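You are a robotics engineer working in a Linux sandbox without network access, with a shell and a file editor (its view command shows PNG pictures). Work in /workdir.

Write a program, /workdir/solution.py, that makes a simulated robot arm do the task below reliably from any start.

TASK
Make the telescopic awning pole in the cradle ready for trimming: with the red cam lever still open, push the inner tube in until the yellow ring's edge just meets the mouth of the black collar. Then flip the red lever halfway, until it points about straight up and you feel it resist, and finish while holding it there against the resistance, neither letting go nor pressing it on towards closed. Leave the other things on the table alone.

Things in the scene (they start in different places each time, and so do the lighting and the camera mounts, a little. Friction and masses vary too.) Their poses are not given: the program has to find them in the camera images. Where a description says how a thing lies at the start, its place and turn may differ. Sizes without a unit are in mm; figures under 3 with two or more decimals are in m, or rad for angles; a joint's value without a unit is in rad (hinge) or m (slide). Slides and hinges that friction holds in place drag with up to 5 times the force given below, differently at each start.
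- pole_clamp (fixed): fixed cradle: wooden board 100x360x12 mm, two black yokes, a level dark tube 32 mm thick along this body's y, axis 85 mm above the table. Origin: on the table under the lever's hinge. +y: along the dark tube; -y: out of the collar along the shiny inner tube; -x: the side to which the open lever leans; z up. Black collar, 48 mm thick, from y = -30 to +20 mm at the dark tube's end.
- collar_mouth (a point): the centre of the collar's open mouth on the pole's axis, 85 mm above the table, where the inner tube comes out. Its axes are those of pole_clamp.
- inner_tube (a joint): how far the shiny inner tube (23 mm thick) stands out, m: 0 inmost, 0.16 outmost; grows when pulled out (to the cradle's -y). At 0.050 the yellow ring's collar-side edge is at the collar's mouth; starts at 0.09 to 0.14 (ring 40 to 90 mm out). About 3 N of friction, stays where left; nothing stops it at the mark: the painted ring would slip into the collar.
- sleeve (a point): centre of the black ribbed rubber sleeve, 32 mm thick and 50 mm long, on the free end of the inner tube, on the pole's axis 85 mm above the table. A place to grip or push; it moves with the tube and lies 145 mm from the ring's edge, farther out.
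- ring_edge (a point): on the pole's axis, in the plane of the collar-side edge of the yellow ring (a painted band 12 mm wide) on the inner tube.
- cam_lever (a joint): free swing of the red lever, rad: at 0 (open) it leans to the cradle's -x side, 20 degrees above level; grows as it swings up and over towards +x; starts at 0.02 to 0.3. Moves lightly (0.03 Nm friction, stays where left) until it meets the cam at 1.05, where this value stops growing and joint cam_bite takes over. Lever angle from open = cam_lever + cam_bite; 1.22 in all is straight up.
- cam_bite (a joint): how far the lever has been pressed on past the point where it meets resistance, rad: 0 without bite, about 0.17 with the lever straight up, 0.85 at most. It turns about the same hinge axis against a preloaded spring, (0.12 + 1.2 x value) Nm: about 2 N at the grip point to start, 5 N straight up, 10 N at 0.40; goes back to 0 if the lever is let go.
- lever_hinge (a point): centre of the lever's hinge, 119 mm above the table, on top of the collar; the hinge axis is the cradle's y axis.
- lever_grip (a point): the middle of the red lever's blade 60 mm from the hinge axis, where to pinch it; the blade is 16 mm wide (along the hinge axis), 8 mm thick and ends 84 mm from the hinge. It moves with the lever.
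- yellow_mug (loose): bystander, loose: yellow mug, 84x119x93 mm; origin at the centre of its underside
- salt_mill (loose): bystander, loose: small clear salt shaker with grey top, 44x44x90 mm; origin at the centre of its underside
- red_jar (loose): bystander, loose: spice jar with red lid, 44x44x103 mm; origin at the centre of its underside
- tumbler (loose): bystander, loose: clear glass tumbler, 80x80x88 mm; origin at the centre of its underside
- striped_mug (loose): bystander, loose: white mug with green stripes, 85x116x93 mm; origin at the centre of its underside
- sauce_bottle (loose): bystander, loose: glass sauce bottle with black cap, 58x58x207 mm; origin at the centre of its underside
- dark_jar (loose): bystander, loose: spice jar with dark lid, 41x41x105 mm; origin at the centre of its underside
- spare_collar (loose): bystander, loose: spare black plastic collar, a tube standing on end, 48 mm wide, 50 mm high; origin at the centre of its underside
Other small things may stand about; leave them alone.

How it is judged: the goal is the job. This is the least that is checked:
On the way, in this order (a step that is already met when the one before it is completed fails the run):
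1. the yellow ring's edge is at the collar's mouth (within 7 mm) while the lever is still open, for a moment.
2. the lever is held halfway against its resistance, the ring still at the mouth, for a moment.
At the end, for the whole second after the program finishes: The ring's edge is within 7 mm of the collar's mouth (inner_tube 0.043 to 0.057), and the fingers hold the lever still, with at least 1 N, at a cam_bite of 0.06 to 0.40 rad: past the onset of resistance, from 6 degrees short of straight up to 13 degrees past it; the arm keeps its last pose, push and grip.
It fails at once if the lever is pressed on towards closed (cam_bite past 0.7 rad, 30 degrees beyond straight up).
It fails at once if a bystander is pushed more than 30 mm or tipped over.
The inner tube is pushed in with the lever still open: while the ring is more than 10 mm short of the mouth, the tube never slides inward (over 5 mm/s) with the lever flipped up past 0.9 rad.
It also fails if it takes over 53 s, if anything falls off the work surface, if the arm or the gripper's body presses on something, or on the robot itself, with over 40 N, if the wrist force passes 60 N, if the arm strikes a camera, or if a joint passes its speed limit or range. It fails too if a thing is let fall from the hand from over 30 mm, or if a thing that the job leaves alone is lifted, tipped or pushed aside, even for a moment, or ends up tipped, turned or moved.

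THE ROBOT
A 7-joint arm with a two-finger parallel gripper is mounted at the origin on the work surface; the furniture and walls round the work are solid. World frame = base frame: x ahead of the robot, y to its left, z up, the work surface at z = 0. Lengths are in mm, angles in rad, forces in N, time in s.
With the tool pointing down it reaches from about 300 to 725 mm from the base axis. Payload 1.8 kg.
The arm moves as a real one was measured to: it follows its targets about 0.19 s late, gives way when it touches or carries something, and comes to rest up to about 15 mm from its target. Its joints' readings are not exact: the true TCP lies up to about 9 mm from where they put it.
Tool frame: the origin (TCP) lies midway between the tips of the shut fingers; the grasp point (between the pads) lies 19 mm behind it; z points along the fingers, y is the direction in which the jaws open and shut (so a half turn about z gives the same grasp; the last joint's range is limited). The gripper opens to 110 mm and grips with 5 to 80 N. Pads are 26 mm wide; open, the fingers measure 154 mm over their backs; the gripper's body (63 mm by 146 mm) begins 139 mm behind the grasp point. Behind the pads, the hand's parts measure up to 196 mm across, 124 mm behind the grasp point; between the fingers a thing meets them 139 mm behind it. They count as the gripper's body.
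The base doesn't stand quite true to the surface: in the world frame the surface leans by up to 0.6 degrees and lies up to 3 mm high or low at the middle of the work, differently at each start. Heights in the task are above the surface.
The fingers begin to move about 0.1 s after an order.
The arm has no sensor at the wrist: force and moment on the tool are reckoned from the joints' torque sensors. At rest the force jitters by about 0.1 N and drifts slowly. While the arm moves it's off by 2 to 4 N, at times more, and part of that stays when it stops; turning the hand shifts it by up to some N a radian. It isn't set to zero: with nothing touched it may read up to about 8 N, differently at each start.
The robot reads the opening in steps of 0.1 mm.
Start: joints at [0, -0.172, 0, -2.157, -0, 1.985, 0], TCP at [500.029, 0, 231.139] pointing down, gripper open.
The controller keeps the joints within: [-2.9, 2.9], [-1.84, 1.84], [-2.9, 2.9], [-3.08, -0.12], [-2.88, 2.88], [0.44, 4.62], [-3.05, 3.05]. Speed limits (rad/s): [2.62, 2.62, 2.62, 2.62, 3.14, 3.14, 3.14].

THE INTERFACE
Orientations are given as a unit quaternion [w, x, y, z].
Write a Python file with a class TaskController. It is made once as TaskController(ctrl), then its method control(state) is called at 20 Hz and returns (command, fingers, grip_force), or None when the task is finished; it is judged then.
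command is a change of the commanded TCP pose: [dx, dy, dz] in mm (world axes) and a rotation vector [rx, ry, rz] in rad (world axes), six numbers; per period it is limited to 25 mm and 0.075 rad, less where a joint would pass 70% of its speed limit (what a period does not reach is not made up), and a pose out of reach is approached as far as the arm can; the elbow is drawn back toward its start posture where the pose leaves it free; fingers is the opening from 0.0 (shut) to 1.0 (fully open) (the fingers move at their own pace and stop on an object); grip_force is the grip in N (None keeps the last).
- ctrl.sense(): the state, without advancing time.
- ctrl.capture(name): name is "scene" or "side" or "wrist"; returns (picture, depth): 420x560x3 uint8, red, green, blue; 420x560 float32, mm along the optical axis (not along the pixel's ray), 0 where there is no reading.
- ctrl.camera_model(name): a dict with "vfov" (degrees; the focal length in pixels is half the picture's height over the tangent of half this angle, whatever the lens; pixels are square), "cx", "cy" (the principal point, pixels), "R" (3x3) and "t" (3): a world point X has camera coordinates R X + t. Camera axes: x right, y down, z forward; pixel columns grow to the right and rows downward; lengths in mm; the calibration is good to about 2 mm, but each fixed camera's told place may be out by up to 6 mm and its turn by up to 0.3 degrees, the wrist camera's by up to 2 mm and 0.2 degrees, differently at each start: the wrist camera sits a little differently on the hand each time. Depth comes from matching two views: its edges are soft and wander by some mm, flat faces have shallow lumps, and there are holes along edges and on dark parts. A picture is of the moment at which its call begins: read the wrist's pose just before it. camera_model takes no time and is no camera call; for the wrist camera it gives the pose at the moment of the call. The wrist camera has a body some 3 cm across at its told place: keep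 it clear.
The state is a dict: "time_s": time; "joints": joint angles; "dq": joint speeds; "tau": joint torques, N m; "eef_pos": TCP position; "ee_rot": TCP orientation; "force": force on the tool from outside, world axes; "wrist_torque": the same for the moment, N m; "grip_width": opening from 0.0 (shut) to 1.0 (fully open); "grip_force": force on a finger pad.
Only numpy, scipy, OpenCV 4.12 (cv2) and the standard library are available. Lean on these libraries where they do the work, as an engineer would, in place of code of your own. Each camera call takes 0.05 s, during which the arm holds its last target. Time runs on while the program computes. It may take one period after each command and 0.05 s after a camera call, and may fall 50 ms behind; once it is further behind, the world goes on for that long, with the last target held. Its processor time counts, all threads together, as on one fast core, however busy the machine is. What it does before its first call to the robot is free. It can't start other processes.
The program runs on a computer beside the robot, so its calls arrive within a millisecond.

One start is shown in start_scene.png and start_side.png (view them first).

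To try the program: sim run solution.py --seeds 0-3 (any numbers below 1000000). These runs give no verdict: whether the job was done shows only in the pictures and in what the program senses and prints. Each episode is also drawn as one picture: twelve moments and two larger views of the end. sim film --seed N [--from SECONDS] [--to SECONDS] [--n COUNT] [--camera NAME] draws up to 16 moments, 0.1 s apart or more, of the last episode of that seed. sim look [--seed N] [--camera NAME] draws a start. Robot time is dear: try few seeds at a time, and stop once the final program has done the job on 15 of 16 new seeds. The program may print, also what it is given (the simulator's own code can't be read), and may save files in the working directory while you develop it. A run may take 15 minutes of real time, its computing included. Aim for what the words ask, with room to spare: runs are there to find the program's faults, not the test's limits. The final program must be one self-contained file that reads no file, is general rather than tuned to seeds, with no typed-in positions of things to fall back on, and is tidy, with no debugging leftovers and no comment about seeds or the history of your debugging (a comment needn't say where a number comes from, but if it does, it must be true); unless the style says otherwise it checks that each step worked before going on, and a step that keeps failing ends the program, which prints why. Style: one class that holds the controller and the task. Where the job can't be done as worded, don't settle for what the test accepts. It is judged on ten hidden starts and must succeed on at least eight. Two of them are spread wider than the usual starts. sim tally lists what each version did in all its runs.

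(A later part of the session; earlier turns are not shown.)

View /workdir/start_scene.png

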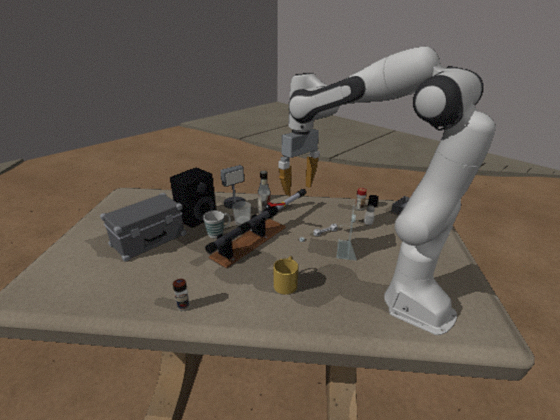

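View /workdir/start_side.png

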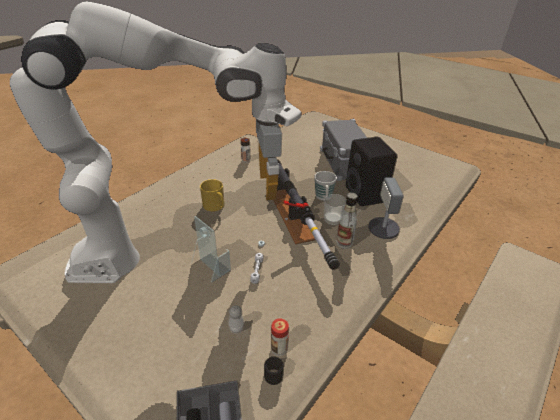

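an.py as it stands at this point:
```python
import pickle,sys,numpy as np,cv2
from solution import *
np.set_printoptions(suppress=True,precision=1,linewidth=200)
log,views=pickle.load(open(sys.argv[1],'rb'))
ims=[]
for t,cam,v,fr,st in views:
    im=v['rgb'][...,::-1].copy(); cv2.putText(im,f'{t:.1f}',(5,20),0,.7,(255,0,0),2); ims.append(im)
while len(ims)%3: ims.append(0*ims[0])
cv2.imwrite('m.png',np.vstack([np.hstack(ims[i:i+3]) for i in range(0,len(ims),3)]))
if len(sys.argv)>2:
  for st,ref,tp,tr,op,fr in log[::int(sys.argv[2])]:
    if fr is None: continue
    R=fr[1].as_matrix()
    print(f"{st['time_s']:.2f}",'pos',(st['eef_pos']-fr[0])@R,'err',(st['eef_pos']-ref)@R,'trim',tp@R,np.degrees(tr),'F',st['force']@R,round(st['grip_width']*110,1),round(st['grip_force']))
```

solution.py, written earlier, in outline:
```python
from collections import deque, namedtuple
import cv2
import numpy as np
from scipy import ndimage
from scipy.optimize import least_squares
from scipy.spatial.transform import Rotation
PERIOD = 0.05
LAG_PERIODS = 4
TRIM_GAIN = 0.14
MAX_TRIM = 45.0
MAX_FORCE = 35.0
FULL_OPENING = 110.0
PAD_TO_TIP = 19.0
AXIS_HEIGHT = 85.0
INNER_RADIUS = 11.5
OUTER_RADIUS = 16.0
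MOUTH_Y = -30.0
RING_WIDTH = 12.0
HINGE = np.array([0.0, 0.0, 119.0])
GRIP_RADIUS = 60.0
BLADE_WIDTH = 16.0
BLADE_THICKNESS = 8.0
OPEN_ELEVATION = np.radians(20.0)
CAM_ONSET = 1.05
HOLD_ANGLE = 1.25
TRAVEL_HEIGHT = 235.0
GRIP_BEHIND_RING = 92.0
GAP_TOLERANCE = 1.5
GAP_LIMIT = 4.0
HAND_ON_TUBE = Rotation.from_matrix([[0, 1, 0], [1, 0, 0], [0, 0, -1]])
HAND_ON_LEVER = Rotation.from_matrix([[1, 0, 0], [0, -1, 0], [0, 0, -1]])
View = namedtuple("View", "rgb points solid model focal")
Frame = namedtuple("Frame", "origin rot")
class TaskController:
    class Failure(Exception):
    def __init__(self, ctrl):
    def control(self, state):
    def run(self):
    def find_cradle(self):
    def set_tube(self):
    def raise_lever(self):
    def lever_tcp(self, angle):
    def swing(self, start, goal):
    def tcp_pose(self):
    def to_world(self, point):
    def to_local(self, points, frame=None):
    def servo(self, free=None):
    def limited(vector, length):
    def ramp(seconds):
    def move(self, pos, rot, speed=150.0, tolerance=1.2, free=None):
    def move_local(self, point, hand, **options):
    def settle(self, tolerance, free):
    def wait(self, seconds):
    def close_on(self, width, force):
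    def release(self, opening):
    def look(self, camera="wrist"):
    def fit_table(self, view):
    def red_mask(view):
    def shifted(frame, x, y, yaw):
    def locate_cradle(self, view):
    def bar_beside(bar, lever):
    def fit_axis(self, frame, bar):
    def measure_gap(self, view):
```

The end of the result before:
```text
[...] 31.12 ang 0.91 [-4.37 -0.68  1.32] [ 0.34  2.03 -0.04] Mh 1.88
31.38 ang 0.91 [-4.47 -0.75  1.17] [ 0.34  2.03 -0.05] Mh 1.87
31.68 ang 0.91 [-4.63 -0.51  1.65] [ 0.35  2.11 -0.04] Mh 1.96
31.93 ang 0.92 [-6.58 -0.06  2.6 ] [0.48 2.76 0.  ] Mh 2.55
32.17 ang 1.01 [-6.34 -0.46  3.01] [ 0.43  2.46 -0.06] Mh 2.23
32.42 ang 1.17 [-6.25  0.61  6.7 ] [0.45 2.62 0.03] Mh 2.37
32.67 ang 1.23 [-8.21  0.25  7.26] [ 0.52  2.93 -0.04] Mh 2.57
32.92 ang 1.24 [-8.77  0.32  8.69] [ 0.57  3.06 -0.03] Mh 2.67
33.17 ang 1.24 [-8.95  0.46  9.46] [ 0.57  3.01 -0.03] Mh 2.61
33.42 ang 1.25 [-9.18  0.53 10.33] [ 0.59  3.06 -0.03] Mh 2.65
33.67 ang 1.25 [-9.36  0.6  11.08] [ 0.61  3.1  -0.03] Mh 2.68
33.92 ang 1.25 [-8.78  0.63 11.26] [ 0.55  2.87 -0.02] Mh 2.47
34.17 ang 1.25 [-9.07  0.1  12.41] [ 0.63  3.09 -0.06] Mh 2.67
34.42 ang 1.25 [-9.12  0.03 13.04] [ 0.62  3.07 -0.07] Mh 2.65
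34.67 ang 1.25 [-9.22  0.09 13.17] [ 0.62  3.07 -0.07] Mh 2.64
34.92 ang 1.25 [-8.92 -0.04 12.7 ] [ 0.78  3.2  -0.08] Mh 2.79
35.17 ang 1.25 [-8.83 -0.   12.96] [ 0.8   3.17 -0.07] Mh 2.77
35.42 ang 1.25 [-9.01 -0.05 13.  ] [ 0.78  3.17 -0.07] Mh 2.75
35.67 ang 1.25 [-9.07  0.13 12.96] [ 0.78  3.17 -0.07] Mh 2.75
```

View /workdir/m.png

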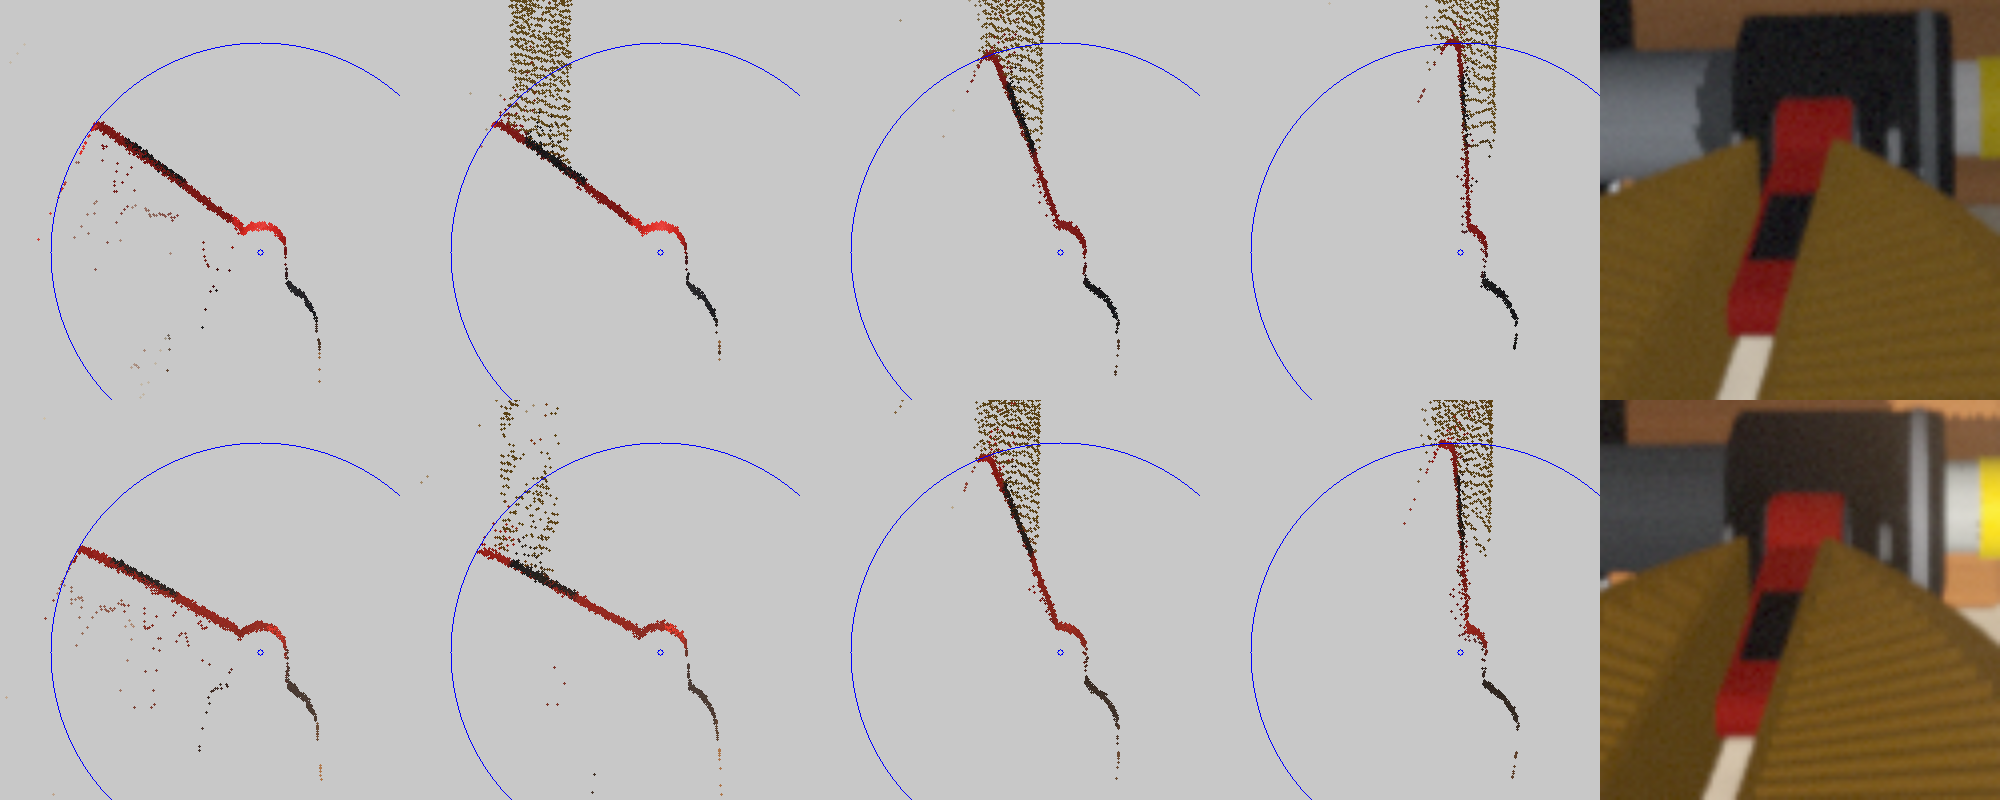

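```bash
cd /workdir; cat > solution.py <<'E'
"""Push the awning pole's inner tube in to its mark, then hold the cam lever upright.

Lengths are in mm, angles in rad, forces in N. The cradle frame has its origin on the
table under the lever's hinge, +y along the dark tube, -x on the open lever's side and
z up. It is measured again in each wrist picture, because the arm's own position
readings drift by several mm from one pose to the next.
"""
from collections import deque, namedtuple

import cv2
import numpy as np
from scipy import ndimage
from scipy.optimize import least_squares
from scipy.spatial.transform import Rotation

# Robot
PERIOD = 0.05
LAG_PERIODS = 5
TRIM_GAIN = 0.13
MAX_TRIM = 30.0
MAX_LEAD = 75.0
MAX_FORCE = 35.0
FULL_OPENING = 110.0
PAD_TO_TIP = 19.0

# Pole and lever, in the cradle frame; lever angles count from fully open
AXIS_HEIGHT = 85.0
INNER_RADIUS = 11.5
OUTER_RADIUS = 16.0
MOUTH_Y = -30.0
RING_WIDTH = 12.0
HINGE = np.array([0.0, 0.0, 119.0])
GRIP_RADIUS = 60.0
BLADE_WIDTH = 16.0
BLADE_THICKNESS = 8.0
OPEN_ELEVATION = np.radians(20.0)

# Plan
SURVEY_SHIFTS = ([-70, 0, 160], [-150, 0, 200], [40, 0, 170])
TRAVEL_HEIGHT = 215.0
GRIP_BEHIND_RING = 70.0
GAP_AIM = 2.0
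GAP_LIMIT = 4.0
FREE_ANGLE = 0.9
HOLD_ANGLE = 1.25
ANGLE_AIM = 0.04
ANGLE_LIMIT = 0.08
MIN_RESISTANCE = 1.0

# Hand pointing down in the cradle frame: jaws across the pole with the camera towards
# the collar, or jaws along the hinge axis with the camera on the lever's closed side.
HAND_ON_TUBE = Rotation.from_matrix([[0, 1, 0], [1, 0, 0], [0, 0, -1]])
HAND_ON_LEVER = Rotation.from_matrix([[1, 0, 0], [0, -1, 0], [0, 0, -1]])

View = namedtuple("View", "rgb points solid red model focal")
Frame = namedtuple("Frame", "origin rot")


class TaskController:
    """The task is a generator that yields one arm command per control period."""

    class Failure(Exception):
        """A step did not work."""

    def __init__(self, ctrl):
        self.ctrl = ctrl
        self.state = ctrl.sense()
        self.rest_force = np.array(self.state["force"])
        self.ref_pos, self.ref_rot = self.tcp_pose()
        self.cmd_pos, self.cmd_rot = self.tcp_pose()
        self.recent_refs = deque([self.tcp_pose()] * LAG_PERIODS, LAG_PERIODS)
        self.trim_pos, self.trim_rot = np.zeros(3), np.zeros(3)
        self.opening, self.grip = FULL_OPENING, 20.0
        self.cradle = None
        self.task = self.run()

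    def control(self, state):
        self.state = state
        try:
            return next(self.task), self.opening / FULL_OPENING, self.grip
        except StopIteration:
            return None
        except self.Failure as failure:
            print(f"Stopped: {failure}.")
            return None

    # ---- The task ----

    def run(self):
        yield from self.find_cradle()
        yield from self.set_tube()
        yield from self.pinch_lever()
        yield from self.raise_lever()

    def find_cradle(self):
        start, rot = self.tcp_pose()
        for shift in SURVEY_SHIFTS:
            yield from self.move(start + shift, rot)
            try:
                self.cradle = self.search(self.look())
                return
            except self.Failure as failure:
                print(f"Looking from elsewhere: {failure}.")
        raise self.Failure("the pole was not found")

    def set_tube(self):
        """Bring the ring to the mouth, and check it again after letting go."""
        self.opening = 56.0
        gap = yield from self.inspect_ring()
        for _ in range(2):
            grip_y = MOUTH_Y - gap - GRIP_BEHIND_RING
            yield from self.move_local([0, grip_y, AXIS_HEIGHT + 50], HAND_ON_TUBE)
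            yield from self.move_local([0, grip_y, AXIS_HEIGHT - 13], HAND_ON_TUBE,
                                       speed=60.0, tolerance=3.0)
            if (yield from self.close_on(2 * INNER_RADIUS, 50.0)):
                yield from self.slide_tube(gap)
            yield from self.release(56.0)
            gap = yield from self.inspect_ring()
            if abs(gap) < GAP_LIMIT:
                return
            print(f"The ring is {gap:.1f} mm from the mouth after letting go.")
        raise self.Failure("the ring could not be brought to the collar's mouth")

    def inspect_ring(self):
        yield from self.move_local([0, -105, TRAVEL_HEIGHT], HAND_ON_TUBE)
        view = self.look()
        self.cradle = self.refine(view, self.cradle)
        return self.measure_gap(view, self.cradle)

    def slide_tube(self, gap):
        """Slide the gripped tube in strokes, measuring the gap after each."""
        axis = self.cradle.rot.apply([0, 1, 0])

        def progress(pos):
            return pos @ axis

        def advance(pos, distance):
            return pos + distance * axis

        for _ in range(4):
            stroke = gap - 10.0 if gap > 20.0 else gap
            yield from self.drive(stroke, progress, advance)
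            view = self.look()
            gap = self.measure_gap(view, self.refine(view, self.cradle))
            if abs(gap) < GAP_AIM:
                return

    def pinch_lever(self):
        for _ in range(2):
            self.opening = 70.0
            yield from self.move_local([-55, 0, TRAVEL_HEIGHT], HAND_ON_LEVER)
            angle = self.inspect_lever()
            elevation = OPEN_ELEVATION + angle
            blade = np.array([-np.cos(elevation), 0.0, np.sin(elevation)])
            self.opening = 48.0
            yield from self.move_local(HINGE + GRIP_RADIUS * blade - [0, 0, PAD_TO_TIP],
                                       HAND_ON_LEVER, speed=60.0, tolerance=2.5)
            if (yield from self.close_on(BLADE_WIDTH, 15.0)):
                return
            yield from self.release(70.0)
        raise self.Failure("the lever could not be pinched")

    def inspect_lever(self):
        view = self.look()
        self.cradle = self.refine(view, self.cradle)
        return self.measure_lever(view, self.cradle)

    def raise_lever(self):
        """Swing the lever up to just before the cam, then press it on until upright."""
        yield from self.swing(FREE_ANGLE - self.inspect_lever())
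        free_push = self.lever_push()
        angle = self.inspect_lever()
        for _ in range(4):
            yield from self.swing(HOLD_ANGLE - angle)
            angle = self.inspect_lever()
            if abs(angle - HOLD_ANGLE) < ANGLE_AIM:
                break
        self.grip = 30.0
        yield from self.wait(0.8)

        angle = self.inspect_lever()
        gap = self.measure_gap(self.look(), self.cradle)
        resistance = self.lever_push() - free_push
        print(f"Ring {gap:.1f} mm from the mouth; lever at {angle:.2f} rad, "
              f"resisting {resistance:.1f} N more than before the cam.")
        if not self.holds(BLADE_WIDTH) or abs(angle - HOLD_ANGLE) > ANGLE_LIMIT:
            raise self.Failure("the lever is not held upright")
        if resistance < MIN_RESISTANCE:
            raise self.Failure("the lever is upright but its resistance was not felt")
        if abs(gap) > GAP_LIMIT:
            raise self.Failure("the ring has left the collar's mouth")

    def swing(self, angle):
        """Carry the pads round the hinge; the hand stays upright and the blade pivots."""
        hinge_axis = self.cradle.rot.apply([0, 1, 0])
        centre = HINGE - [0, 0, PAD_TO_TIP]
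        pivot = self.to_world(centre, self.cradle)

        def progress(pos):
            x, _, z = self.to_local(pos, self.cradle) - centre
            return GRIP_RADIUS * np.arctan2(z, -x)

        def advance(pos, distance):
            turn = Rotation.from_rotvec(hinge_axis * distance / GRIP_RADIUS)
            return pivot + turn.apply(pos - pivot)

        yield from self.drive(GRIP_RADIUS * angle, progress, advance)

    def lever_push(self):
        """The force with which the lever presses back towards its open side."""
        return -self.state["force"] @ self.cradle.rot.apply([1, 0, 0])

    # ---- Arm and gripper ----

    def tcp_pose(self):
        return (np.array(self.state["eef_pos"]),
                Rotation.from_quat(np.roll(self.state["ee_rot"], -1)))

    def servo(self, trim):
        """One period's command towards the reference pose.

        In free space an integral trim removes the arm's standing error. It is frozen
        while something is gripped, so that the arm yields to the mechanism.
        """
        if np.linalg.norm(self.state["force"] - self.rest_force) > MAX_FORCE:
            raise self.Failure("the hand met too much force")
        if trim:
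            pos, rot = self.tcp_pose()
            due_pos, due_rot = self.recent_refs[0]
            turn_error = (due_rot * rot.inv()).as_rotvec()
            self.trim_pos = self.limited(self.trim_pos + TRIM_GAIN * (due_pos - pos), MAX_TRIM)
            self.trim_rot = self.limited(self.trim_rot + TRIM_GAIN * turn_error, 0.1)
        self.recent_refs.append((self.ref_pos, self.ref_rot))
        goal_rot = Rotation.from_rotvec(self.trim_rot) * self.ref_rot
        shift = self.limited(self.ref_pos + self.trim_pos - self.cmd_pos, 24.0)
        turn = self.limited((goal_rot * self.cmd_rot.inv()).as_rotvec(), 0.074)
        self.cmd_pos = self.cmd_pos + shift
        self.cmd_rot = Rotation.from_rotvec(turn) * self.cmd_rot
        return np.r_[shift, turn]

    @staticmethod
    def limited(vector, length):
        return vector * min(1.0, length / max(np.linalg.norm(vector), 1e-9))

    def still(self):
        return np.abs(self.state["dq"]).max() < 0.03

    def wait(self, seconds):
        for _ in range(round(seconds / PERIOD)):
            yield self.servo(trim=False)

    def move(self, pos, rot, speed=130.0, tolerance=7.0):
        """A smooth straight move in free space, ending at rest."""
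        start_pos, start_rot = self.ref_pos, self.ref_rot
        turn = (rot * start_rot.inv()).as_rotvec()
        seconds = 0.4 + max(np.linalg.norm(pos - start_pos) / speed, np.linalg.norm(turn) / 0.9)
        for phase in np.linspace(0.0, np.pi, round(seconds / PERIOD) + 1)[1:]:
            share = (1.0 - np.cos(phase)) / 2.0
            self.ref_pos = start_pos + share * (pos - start_pos)
            self.ref_rot = Rotation.from_rotvec(share * turn) * start_rot
            yield self.servo(trim=True)
        for count in range(36):
            error = np.linalg.norm(pos - self.state["eef_pos"])
            if count >= LAG_PERIODS and self.still() and error < tolerance:
                break
            yield self.servo(trim=True)
        if error > 15.0 or (rot * self.tcp_pose()[1].inv()).magnitude() > 0.2:
            raise self.Failure("the arm did not reach its pose")

    def move_local(self, point, hand, **options):
        yield from self.move(self.to_world(point, self.cradle), self.cradle.rot * hand, **options)

    def drive(self, distance, progress, advance):
        """Move a gripped part by `distance` along its path.

        The arm is soft, so its target runs ahead by as much as the load needs, more
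        slowly as the hand nears the goal. `progress` gives a position's place along the
        path and `advance` moves a position along it.
        """
        sign = np.sign(distance)
        goal = progress(self.state["eef_pos"]) + distance
        for _ in range(round(8.0 / PERIOD)):
            place = progress(self.state["eef_pos"])
            remaining = sign * (goal - place)
            if remaining < 1.0:
                break
            if sign * (progress(self.ref_pos) - place) > MAX_LEAD:
                raise self.Failure("the gripped part is jammed")
            speed = np.clip(1.6 * remaining, 6.0, 35.0)
            self.ref_pos = advance(self.ref_pos, sign * speed * PERIOD)
            yield self.servo(trim=False)
        yield from self.wait(0.35)

    def holds(self, width):
        """Whether the pads press on something of this width (they sink in a little)."""
        opening = self.state["grip_width"] * FULL_OPENING
        return width - 7.0 < opening < width + 3.0 and self.state["grip_force"] > 0.5 * self.grip

    def close_on(self, width, force):
        self.opening, self.grip = 0.0, force
        yield from self.wait(0.7)
        return self.holds(width)

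    def release(self, opening):
        """Take the load off the arm first, so that it does not spring when the jaws open."""
        self.ref_pos = self.tcp_pose()[0]
        yield from self.wait(0.4)
        self.opening = opening
        yield from self.wait(0.4)

    # ---- Frames ----

    @staticmethod
    def to_world(points, frame):
        return frame.origin + np.asarray(points) @ frame.rot.as_matrix().T

    @staticmethod
    def to_local(points, frame):
        return (points - frame.origin) @ frame.rot.as_matrix()

    def shifted(self, frame, x, y, yaw):
        return Frame(self.to_world([x, y, 0], frame), frame.rot * Rotation.from_rotvec([0, 0, yaw]))

    # ---- Vision ----

    def look(self):
        """A wrist picture with world points; `solid` leaves out holes and blurred edges."""
        model = self.ctrl.camera_model("wrist")
        rgb, depth = self.ctrl.capture("wrist")
        focal = depth.shape[0] / 2 / np.tan(np.radians(model["vfov"]) / 2)
        rows, cols = np.indices(depth.shape)
        rays = np.dstack([(cols - model["cx"]) / focal, (rows - model["cy"]) / focal,
                          np.ones(depth.shape)])
        points = (rays * depth[..., None] - model["t"]) @ model["R"]
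        spread = cv2.morphologyEx(cv2.medianBlur(depth, 3), cv2.MORPH_GRADIENT, np.ones((3, 3)))
        solid = (depth > 0) & (spread < 0.04 * depth)
        red = solid & (rgb[..., 0] > 40) & (rgb[..., 0] > 2.1 * rgb[..., 1:].max(axis=2))
        return View(rgb, points, solid, red, model, focal)

    def fit_table(self, view):
        """A frame whose xy plane is the table as this picture shows it."""
        points = view.points[::4, ::4][view.solid[::4, ::4]]
        points = points[np.abs(points[:, 2]) < 30]
        if len(points) < 300:
            raise self.Failure("too little of the table is in view")
        design = np.c_[points[:, :2], np.ones(len(points))]
        plane = np.array([0.0, 0.0, np.median(points[:, 2])])
        for band in (10.0, 6.0, 4.0, 3.0, 3.0):
            near = np.abs(design @ plane - points[:, 2]) < band
            plane = np.linalg.lstsq(design[near], points[near, 2], rcond=None)[0]
        return Frame(np.array([0.0, 0.0, plane[2]]), Rotation.from_rotvec([plane[1], -plane[0], 0]))

    def search(self, view):
        """Find the cradle: a raised red thing beside a long level bar with a yellow ring."""
        table = self.fit_table(view)
        points = self.to_local(view.points, table)
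        height = points[..., 2]
        bar = points[view.solid & (height > 78) & (height < 108), :2]
        red = view.red & (height > 113) & (height < 200)
        labels, count = ndimage.label(cv2.dilate(red.astype(np.uint8), np.ones((7, 7))))
        blobs = [points[red & (labels == label), :2] for label in range(1, count + 1)]
        guesses = [self.bar_beside(bar, np.median(blob, axis=0)) for blob in blobs if len(blob) > 20]
        for _, x, y, yaw in sorted(guesses, reverse=True):
            try:
                frame = self.refine(view, self.shifted(table, x, y, yaw))
                self.measure_lever(view, frame)
                self.measure_gap(view, frame)
                return frame
            except self.Failure:
                continue
        raise self.Failure("no pole with a red lever and a yellow ring is in view")

    @staticmethod
    def bar_beside(bar, lever):
        """The fullest 20 mm strip of `bar` points passing `lever`, as (votes, x, y, yaw).

        The pose is the strip's point nearest the lever, with the lever on its -x side.
        """
        cells = np.unique(np.round((bar - lever) / 4), axis=0) * 4
        cells = cells[np.hypot(*cells.T) < 230]
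        offsets = np.arange(-8.0, 84.0, 4.0)
        strips = []
        for yaw in np.radians(np.arange(-180, 180, 2)):
            across = np.array([np.cos(yaw), np.sin(yaw)])
            counts = np.histogram(cells @ across, offsets + 2.0)[0]
            votes = np.convolve(counts, np.ones(5), "valid")
            offset = offsets[votes.argmax() + 3]
            strips.append((votes.max(), *(lever + offset * across), yaw))
        return max(strips)

    def refine(self, view, guess):
        """The cradle frame as this picture shows it, starting from a nearby guess."""
        table = self.fit_table(view)
        x, y, _ = self.to_local(guess.origin, table)
        frame = self.shifted(table, x, y, (table.rot.inv() * guess.rot).as_rotvec()[2])
        height = self.to_local(view.points, frame)[..., 2]
        bar = view.points[view.solid & (height > 78) & (height < 108)]
        for _ in range(2):
            frame = self.fit_hinge(self.fit_axis(frame, bar), view.points[view.red])
        return frame

    def fit_axis(self, frame, bar):
        """Correct the frame's x and yaw by fitting the tubes as cylinders of known size."""
        x, y, z = self.to_local(bar, frame).T
        inner = (y > -165) & (y < -42)
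        keep = (np.abs(x) < 22) & (inner | ((y > 30) & (y < 220)))
        if keep.sum() < 100:
            raise self.Failure("too little of the tubes is in view")
        radius = np.where(inner, INNER_RADIUS, OUTER_RADIUS)[keep]
        x, y, z = x[keep], y[keep], z[keep] - AXIS_HEIGHT
        fit = least_squares(lambda p: np.hypot(x - p[0] + p[1] * y, z - p[2]) - radius,
                            np.zeros(3), loss="soft_l1", x_scale=[1, 0.01, 1])
        return self.shifted(frame, fit.x[0], 0, fit.x[1])

    def fit_hinge(self, frame, red):
        """Correct the frame's y to the middle of the lever's root."""
        x, y, z = (self.to_local(red, frame) - HINGE).T
        root = (np.hypot(x, z) < 35) & (np.abs(y) < 25) & (z > 2)
        if root.sum() < 15:
            raise self.Failure("the lever's root is not in view")
        return self.shifted(frame, 0, np.mean(np.percentile(y[root], [10, 90])), 0)

    def tube_colours(self, view, frame, ys):
        """The colour of the inner tube's side that faces the camera, at each of `ys`."""
        rot, shift = view.model["R"], view.model["t"]
        eye = self.to_local(-shift @ rot, frame)
        facing = np.arctan2(eye[0], eye[2] - AXIS_HEIGHT)
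        y, around = np.meshgrid(ys, facing + np.linspace(-0.4, 0.4, 7))
        skin = np.dstack([INNER_RADIUS * np.sin(around), y,
                          AXIS_HEIGHT + INNER_RADIUS * np.cos(around)])
        seen = self.to_world(skin, frame) @ rot.T + shift
        pixels = view.focal * seen[..., :2] / seen[..., 2:] + [view.model["cx"], view.model["cy"]]
        return cv2.remap(view.rgb, pixels.astype(np.float32), None, cv2.INTER_LINEAR).mean(axis=0)

    def measure_gap(self, view, frame):
        """How far the ring's edge is short of the collar's mouth; negative once inside.

        The ring is placed by its outer edge, which stays visible when it enters the collar.
        """
        step = 0.25
        ys = np.arange(MOUTH_Y - 125, MOUTH_Y + 6, step)
        red, green, blue = self.tube_colours(view, frame, ys).T
        level = (red + green) / 2
        yellow = (blue < 0.6 * level) & (green > 0.75 * red) & (level > 45)
        bands = [band for band, in ndimage.find_objects(ndimage.label(yellow)[0])
                 if 2.5 < (band.stop - band.start) * step < 1.5 * RING_WIDTH]
        if not bands:
            raise self.Failure("the yellow ring is not in view")
        darkening = -ndimage.gaussian_filter1d(np.log(level + 20), 2, order=1)
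        mouth = ys[np.argmax(darkening * (np.abs(ys - MOUTH_Y) < 3.5))]
        return mouth - (ys[bands[-1].start] + RING_WIDTH)

    def measure_lever(self, view, frame):
        """The lever's angle from open, from the depth of its upper face."""
        x, y, z = (self.to_local(view.points[view.red], frame) - HINGE).T
        reach = np.hypot(x, z)
        blade = (np.abs(y) < 7) & (reach > 30) & (reach < 80) & (z > 0)
        if blade.sum() < 15:
            raise self.Failure("the lever's blade is not in view")
        face = np.arctan2(z[blade], -x[blade]) - np.arcsin(BLADE_THICKNESS / 2 / reach[blade])
        return np.median(face) - OPEN_ELEVATION
E
cat > devtail.py <<'E'

import pickle as _pk, time as _tm
_Base = TaskController
class TaskController(_Base):
    def __init__(s, ctrl):
        s.log=[]; s.views=[]; s.msg=[]; super().__init__(ctrl)
    def run(s):
        yield from super().run()
        s.msg.append('END'); yield from s.wait(1.5); s.inspect_lever()
    def measure_gap(s,v,f):
        g=super().measure_gap(v,f); s.msg.append(f"{s.state['time_s']:.1f}:g{g:.1f}"); return g
    def measure_lever(s,v,f):
        g=super().measure_lever(v,f); p=s.to_local(s.state['eef_pos'],f)-HINGE+[0,0,19]
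        s.msg.append(f"{s.state['time_s']:.1f}:L{g:.3f}(k{np.arctan2(p[2],-p[0])-OPEN_ELEVATION:.2f},r{np.hypot(p[0],p[2]):.0f})"); return g
    def look(s):
        v=super().look(); s.views.append((s.state['time_s'],'wrist',dict(v._asdict()),None if s.cradle is None else tuple(s.cradle),s.state)); return v
    def control(s, st):
        r=super().control(st)
        s.log.append((st,s.ref_pos,s.trim_pos.copy(),s.trim_rot.copy(),s.opening,None if s.cradle is None else tuple(s.cradle)))
        if r is None:
            n=f"data/s{_tm.time_ns()%10**13//10**5}.pkl"; print(' '.join(s.msg))
            print(n, s.cradle and (s.cradle.origin.round().tolist(), round(s.cradle.rot.as_euler('xyz',degrees=True)[2])))
            for v in s.views: v[2]['points']=v[2]['points'].astype('float32')
            _pk.dump((s.log,s.views),open(n,'wb'))
        return r
E
cat > off.py <<'E'
import pickle,glob,numpy as np,time
from solution import *
class C:
    def sense(s): return s.d['0wrist'][3]
    def camera_model(s,n): return s.d[s.k+n][2]
    def capture(s,n): return s.d[s.k+n][:2]
for f in sorted(glob.glob('data/p*.pkl')):
    c=C(); c.d,_=pickle.load(open(f,'rb')); T=TaskController(c); print(f)
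    for k in '01':
        c.k=k
        try:
            t=time.time(); v=T.look(); g=T.search(v); t=time.time()-t
            print(k,g.origin.round(1),g.rot.as_euler('xyz',degrees=True).round(1),round(t,2),T.measure_lever(v,g),T.measure_gap(v,g))
        except T.Failure as e: print(k,e)
for f in sorted(glob.glob('data/r*.pkl')):
    for t,cam,v,fr,st in pickle.load(open(f,'rb'))[1][1:]:
        rgb=v['rgb']; v=View(red=v['solid'] & (rgb[..., 0] > 40) & (rgb[..., 0] > 2.1 * rgb[..., 1:].max(axis=2)),**v)
        try:
            g=T.refine(v,Frame(*fr)); print(t,T.to_local(g.origin,Frame(*fr)).round(1),T.measure_gap(v,g),T.measure_lever(v,g))
        except T.Failure as e: print(t,e)
E
python3 off.py
```

```text
data/p1799216014767727357.pkl
0 [496.2 -32.9   1.9] [-1.1 -1.2  2. ] 0.33 0.1428377120054255 44.25
1 [496.7 -37.7   2.2] [-1.2 -1.1  1.7] 0.05 0.14112902643507158 44.25
data/p1799216014934891044.pkl
0 [606.6 136.2   2.6] [ -0.8  -1.  -14.1] 0.05 0.21082191254486876 69.75
1 [608.4 130.8   3. ] [ -0.9  -1.  -14.5] 0.05 0.21419013752518873 70.25
data/p1799216014955973800.pkl
0 [554.4   5.7   7.1] [ -0.6  -0.8 -13.9] 0.09 0.2739304282743121 80.75
1 [555.2   1.2   7.2] [ -0.7  -0.8 -14.2] 0.04 0.2751092590221543 80.75
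data/p1799216015549150471.pkl
0 no pole with a red lever and a yellow ring is in view
1 [473.9 164.1   1.3] [-1.2  0.7 35.5] 0.05 0.12985988913951874 56.5
4.95 [-1.2  3.1 -3.1] 80.75 0.27479347823632644
11.6583 the lever's root is not in view
14.0583 the lever's blade is not in view
16.1583 [-1.4  3.3  0.6] 5.0 0.23051990140520567
18.4083 [-0.2  1.   0. ] 6.25 0.27459677921304665
22.0583 [-1.2  3.9  3.5] 6.0 0.2732915226710892
25.225 [-1.2  3.2 -0.2] 6.0 0.27403185849039874
26.275 [-1.   3.3 -0. ] 6.25 0.280941281163317
29.875 [-0.4  2.1 -0.2] 6.25 0.8526985975103536
34.125 [-0.2  2.5 -0.5] 6.25 1.170445383476363
4.6417 [4.9 4.9 1. ] 55.5 0.1334908023027614
11.2167 the lever's root is not in view
14.2667 [ 1.5 -0.4  0.1] 0.0 0.08354145532421908
16.3667 [ 1.6 -0.2  0.1] 0.0 0.08196773128135332
18.3667 [1.5 0.3 0.2] 0.0 0.08423313318558673
20.7167 [0.  0.9 0.1] 8.25 0.13212530161753183
23.0667 [0.1 3.5 3. ] 8.25 0.13382480461579155
26.275 [ 1.1  3.7 -0.1] 8.25 0.13208873539263677
27.325 [1.2 3.6 0.1] 8.0 0.1255247565559407
31.425 [1.8 2.3 0.3] 8.25 0.8271095702350957
35.675 [2.  2.8 0.1] 8.25 1.1397154515559431
```

```bash
cd /workdir; sed -i 's/^GRIP_BEHIND_RING = 70.0/GRIP_BEHIND_RING = 60.0/' solution.py; cat solution.py devtail.py > dev.py; sim run dev.py --seeds 0-3
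```

```text
seed 0: ran (34.25 s, 0.45 s of it while the program computed)
  peaks (forces smoothed over 0.04 s; joint_speed as a share of its limit): {'wrist_N': 15.06, 'joint_speed': 0.41}
  printed:
    Ring 0.0 mm from the mouth; lever at 1.24 rad, resisting 2.4 N more than before the cam.
    2.0:L0.274(k0.84,r306) 2.0:g80.0 6.1:g80.8 13.9:g10.5 15.3:g-0.8 17.9:g-0.5 21.9:L0.273(k0.78,r125) 24.6:L0.270(k0.29,r59) 27.1:L0.883(k0.95,r59) 29.4:L1.204(k1.31,r60) 30.4:L1.241(k1.36,r60) 31.2:L1.243(k1.36,r60) 31.2:g0.0 END 32.8:L1.242(k1.36,r60)
    data/s66808899.pkl ([555.0, 12.0, 7.0], -14)
seed 1: ran (31.13 s, 0.28 s of it while the program computed)
  peaks (forces smoothed over 0.04 s; joint_speed as a share of its limit): {'wrist_N': 14.91, 'joint_speed': 0.4}
  printed:
    Ring -0.2 mm from the mouth; lever at 1.25 rad, resisting 2.5 N more than before the cam.
    2.0:L0.134(k0.78,r314) 2.0:g56.2 5.4:g55.8 12.0:g10.0 13.5:g-0.5 16.1:g0.0 18.7:L0.133(k0.76,r126) 21.5:L0.111(k0.11,r61) 24.2:L0.896(k0.95,r60) 26.3:L1.205(k1.30,r60) 27.3:L1.247(k1.34,r60) 28.2:L1.246(k1.34,r60) 28.2:g-0.2 END 29.8:L1.249(k1.34,r60)
    data/s66827327.pkl ([473.0, 177.0, 5.0], 36)
seed 2: ran (29.0 s, 0.4 s of it while the program computed)
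  peaks (forces smoothed over 0.04 s; joint_speed as a share of its limit): {'wrist_N': 13.37, 'joint_speed': 0.41}
  printed:
    Ring -0.5 mm from the mouth; lever at 1.25 rad, resisting 0.5 N more than before the cam.
    Stopped: the lever is upright but its resistance was not felt.
    2.0:L0.211(k0.79,r315) 2.0:g70.0 4.6:g69.8 11.4:g10.8 12.8:g-0.5 15.4:g-0.5 18.0:L0.218(k0.77,r125) 20.8:L0.221(k0.26,r59) 23.4:L0.848(k0.94,r59) 25.6:L1.195(k1.34,r60) 26.8:L1.248(k1.40,r60) 27.6:L1.246(k1.40,r60) 27.6:g-0.5
    data/s66779250.pkl ([609.0, 146.0, 5.0], -14)
seed 3: ran (31.5 s, 0.55 s of it while the program computed)
  peaks (forces smoothed over 0.04 s; joint_speed as a share of its limit): {'wrist_N': 13.67, 'joint_speed': 0.41}
  printed:
    Ring -0.2 mm from the mouth; lever at 1.22 rad, resisting 0.3 N more than before the cam.
    Stopped: the lever is upright but its resistance was not felt.
    2.0:L0.140(k1.03,r295) 2.0:g43.8 6.2:g45.0 13.7:g9.8 15.1:g-0.2 17.8:g-0.2 21.8:L0.139(k0.77,r126) 24.6:L0.131(k0.14,r60) 27.4:L0.910(k0.97,r59) 29.1:L1.212(k1.32,r59) 30.0:L1.215(k1.32,r59) 30.0:g-0.2
    data/s66769851.pkl ([496.0, -28.0, 1.0], 2)
seed 0 drawn, picture: /workdir/pics/film_10_0.png
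seed 1 drawn, picture: /workdir/pics/film_10_1.png
seed 2 drawn, picture: /workdir/pics/film_10_2.png
seed 3 drawn, picture: /workdir/pics/film_10_3.png
4 run
```

```bash
cd /workdir; cat > an3.py <<'E'
import pickle,sys,numpy as np,cv2
from solution import *
np.set_printoptions(suppress=True,precision=1,linewidth=200)
for f in sys.argv[1:]:
  log,views=pickle.load(open(f,'rb')); print(f)
  k=[i for i,l in enumerate(log) if l[4]==48][-1]; F0=log[k][0]['force']
  for st,ref,tp,tr,op,fr in log[k::5]:
    R=fr[1].as_matrix(); p=(st['eef_pos']-fr[0])@R-HINGE+[0,0,19]; F=(st['force']-F0)@R
    q=(ref-fr[0])@R-HINGE+[0,0,19]
    e=np.arctan2(p[2],-p[0]); t=np.array([np.sin(e),0,np.cos(e)]); r=np.array([-np.cos(e),0,np.sin(e)])
    print(f"{st['time_s']:.2f} ang {e-OPEN_ELEVATION:.2f} ref {np.arctan2(q[2],-q[0])-OPEN_ELEVATION:.2f} Ft {-F@t:.1f} Fr {F@r:.1f} Fy {F[1]:.1f}",views and '*'*sum(0<=st['time_s']-v[0]<.28 for v in views))
E
python3 an3.py data/s66779250.pkl data/s66769851.pkl data/s66808899.pkl; python3 an.py data/s66779250.pkl
```

View /workdir/m.png

```text
data/s66779250.pkl
20.01 ang 0.23 ref 0.22 Ft 0.0 Fr 0.0 Fy 0.0 
20.26 ang 0.23 ref 0.22 Ft 0.6 Fr 0.7 Fy 1.8 
20.51 ang 0.23 ref 0.22 Ft -0.6 Fr 3.5 Fy -0.5 
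20.76 ang 0.26 ref 0.27 Ft -0.5 Fr 3.6 Fy -0.5 *
21.12 ang 0.26 ref 0.41 Ft 0.2 Fr 3.6 Fy 0.2 
21.37 ang 0.26 ref 0.56 Ft 3.8 Fr 3.5 Fy 0.3 
21.62 ang 0.33 ref 0.71 Ft 5.5 Fr 1.4 Fy 1.7 
21.87 ang 0.38 ref 0.85 Ft 7.1 Fr 1.9 Fy 1.2 
22.12 ang 0.47 ref 1.00 Ft 6.9 Fr 3.1 Fy 2.3 
22.37 ang 0.59 ref 1.14 Ft 7.5 Fr 4.5 Fy 1.8 
22.62 ang 0.72 ref 1.25 Ft 9.0 Fr 4.6 Fy -0.0 
22.87 ang 0.85 ref 1.30 Ft 7.7 Fr 5.6 Fy 1.1 
23.12 ang 0.93 ref 1.32 Ft 8.3 Fr 6.9 Fy 0.4 
23.37 ang 0.96 ref 1.32 Ft 8.7 Fr 7.2 Fy 0.8 
23.75 ang 0.95 ref 1.45 Ft 9.2 Fr 7.5 Fy 0.4 
24.00 ang 1.08 ref 1.58 Ft 8.2 Fr 6.7 Fy 1.5 
24.25 ang 1.25 ref 1.63 Ft 8.2 Fr 6.9 Fy 1.1 
24.50 ang 1.28 ref 1.66 Ft 9.7 Fr 6.9 Fy -0.0 
24.75 ang 1.30 ref 1.69 Ft 10.3 Fr 7.2 Fy -0.5 
25.00 ang 1.32 ref 1.71 Ft 10.2 Fr 7.7 Fy -0.8 
25.25 ang 1.33 ref 1.73 Ft 10.3 Fr 6.5 Fy -0.3 
25.50 ang 1.34 ref 1.73 Ft 11.1 Fr 6.6 Fy -0.4 
25.80 ang 1.34 ref 1.75 Ft 11.0 Fr 6.9 Fy -0.3 *
26.05 ang 1.35 ref 1.77 Ft 10.4 Fr 7.6 Fy -0.1 
26.30 ang 1.37 ref 1.80 Ft 10.9 Fr 7.0 Fy -1.0 
26.55 ang 1.39 ref 1.80 Ft 11.8 Fr 6.6 Fy -1.8 
26.85 ang 1.40 ref 1.80 Ft 12.1 Fr 7.4 Fy -2.3 *
27.10 ang 1.40 ref 1.80 Ft 12.3 Fr 7.4 Fy -2.4 
27.35 ang 1.40 ref 1.80 Ft 12.2 Fr 7.1 Fy -2.5 
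27.60 ang 1.40 ref 1.80 Ft 12.3 Fr 7.4 Fy -2.6 **
data/s66769851.pkl
23.87 ang 0.14 ref 0.14 Ft 0.0 Fr 0.0 Fy 0.0 
24.12 ang 0.15 ref 0.14 Ft -0.6 Fr 0.5 Fy 3.8 
24.37 ang 0.14 ref 0.14 Ft -0.8 Fr 3.9 Fy 2.6 
24.62 ang 0.14 ref 0.17 Ft -0.4 Fr 3.3 Fy 2.4 *
24.92 ang 0.14 ref 0.31 Ft 0.3 Fr 3.1 Fy 2.0 
25.17 ang 0.15 ref 0.46 Ft 3.1 Fr 4.3 Fy 2.0 
25.42 ang 0.21 ref 0.60 Ft 5.6 Fr 1.4 Fy 1.5 
25.67 ang 0.28 ref 0.75 Ft 7.7 Fr 0.9 Fy 0.6 
25.92 ang 0.35 ref 0.90 Ft 7.2 Fr 2.4 Fy 0.5 
26.17 ang 0.46 ref 1.04 Ft 7.7 Fr 2.9 Fy 1.7 
26.42 ang 0.56 ref 1.19 Ft 7.8 Fr 4.9 Fy 0.7 
26.67 ang 0.69 ref 1.29 Ft 7.6 Fr 6.0 Fy 0.9 
26.92 ang 0.84 ref 1.34 Ft 7.4 Fr 6.0 Fy 0.0 
27.17 ang 0.95 ref 1.35 Ft 7.6 Fr 5.1 Fy -0.5 
27.52 ang 0.97 ref 1.40 Ft 8.5 Fr 4.8 Fy -0.5 *
27.77 ang 1.03 ref 1.52 Ft 8.3 Fr 5.2 Fy -0.9 
28.02 ang 1.17 ref 1.60 Ft 9.4 Fr 6.1 Fy -0.3 
28.27 ang 1.26 ref 1.64 Ft 10.0 Fr 6.6 Fy -0.2 
28.52 ang 1.28 ref 1.66 Ft 9.3 Fr 6.0 Fy 0.3 
28.77 ang 1.30 ref 1.68 Ft 9.7 Fr 6.3 Fy 0.8 
29.02 ang 1.32 ref 1.68 Ft 9.5 Fr 6.3 Fy 0.8 
29.32 ang 1.32 ref 1.68 Ft 10.1 Fr 6.4 Fy 1.0 *
29.57 ang 1.32 ref 1.68 Ft 10.2 Fr 6.6 Fy 1.0 
29.82 ang 1.32 ref 1.68 Ft 10.1 Fr 6.5 Fy 1.0 
data/s66808899.pkl
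23.90 ang 0.28 ref 0.27 Ft 0.0 Fr 0.0 Fy 0.0 
24.15 ang 0.28 ref 0.27 Ft -0.0 Fr -0.2 Fy 1.5 
24.40 ang 0.28 ref 0.27 Ft -0.9 Fr 0.4 Fy 1.4 
24.65 ang 0.29 ref 0.31 Ft -0.7 Fr 0.9 Fy 1.7 *
24.95 ang 0.29 ref 0.46 Ft -0.3 Fr 0.7 Fy 2.0 
25.20 ang 0.32 ref 0.61 Ft 2.9 Fr 3.8 Fy 2.1 
25.45 ang 0.40 ref 0.75 Ft 4.7 Fr 0.9 Fy 3.3 
25.70 ang 0.44 ref 0.90 Ft 5.3 Fr 3.5 Fy 2.4 
25.95 ang 0.53 ref 1.04 Ft 5.5 Fr 4.6 Fy 2.2 
26.20 ang 0.65 ref 1.17 Ft 7.3 Fr 5.0 Fy 1.3 
26.45 ang 0.79 ref 1.25 Ft 7.4 Fr 5.4 Fy 1.0 
26.70 ang 0.91 ref 1.27 Ft 7.7 Fr 4.9 Fy 1.2 
26.95 ang 0.96 ref 1.27 Ft 7.2 Fr 4.6 Fy 0.5 
27.34 ang 0.95 ref 1.38 Ft 7.4 Fr 4.8 Fy 0.8 
27.59 ang 1.06 ref 1.50 Ft 7.4 Fr 6.4 Fy 1.9 
27.84 ang 1.18 ref 1.57 Ft 10.0 Fr 6.6 Fy 1.1 
28.09 ang 1.22 ref 1.62 Ft 10.5 Fr 7.3 Fy 1.0 
28.34 ang 1.25 ref 1.65 Ft 10.7 Fr 7.7 Fy 1.1 
28.59 ang 1.27 ref 1.68 Ft 10.3 Fr 7.2 Fy 1.1 
28.84 ang 1.29 ref 1.70 Ft 10.9 Fr 7.5 Fy 2.2 
29.09 ang 1.31 ref 1.72 Ft 11.1 Fr 7.7 Fy 1.2 
29.34 ang 1.31 ref 1.72 Ft 11.4 Fr 8.0 Fy 0.9 
29.64 ang 1.31 ref 1.74 Ft 11.3 Fr 7.8 Fy 0.9 *
29.89 ang 1.33 ref 1.76 Ft 11.9 Fr 7.8 Fy 1.7 
30.14 ang 1.35 ref 1.77 Ft 11.7 Fr 8.7 Fy 1.5 
30.39 ang 1.36 ref 1.77 Ft 12.0 Fr 8.4 Fy 1.5 *
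30.69 ang 1.36 ref 1.77 Ft 11.8 Fr 8.4 Fy 1.5 
30.94 ang 1.36 ref 1.77 Ft 12.0 Fr 8.5 Fy 1.5 
31.19 ang 1.36 ref 1.77 Ft 11.8 Fr 8.5 Fy 1.6 
31.54 ang 1.36 ref 1.77 Ft 11.9 Fr 8.6 Fy 1.7 
31.79 ang 1.36 ref 1.77 Ft 11.9 Fr 8.5 Fy 1.6 
32.04 ang 1.36 ref 1.77 Ft 11.7 Fr 8.5 Fy 1.7 
32.29 ang 1.36 ref 1.77 Ft 11.8 Fr 8.6 Fy 1.6 
32.54 ang 1.36 ref 1.77 Ft 11.9 Fr 8.6 Fy 1.7 
32.79 ang 1.36 ref 1.77 Ft 11.9 Fr 8.7 Fy 1.5
```

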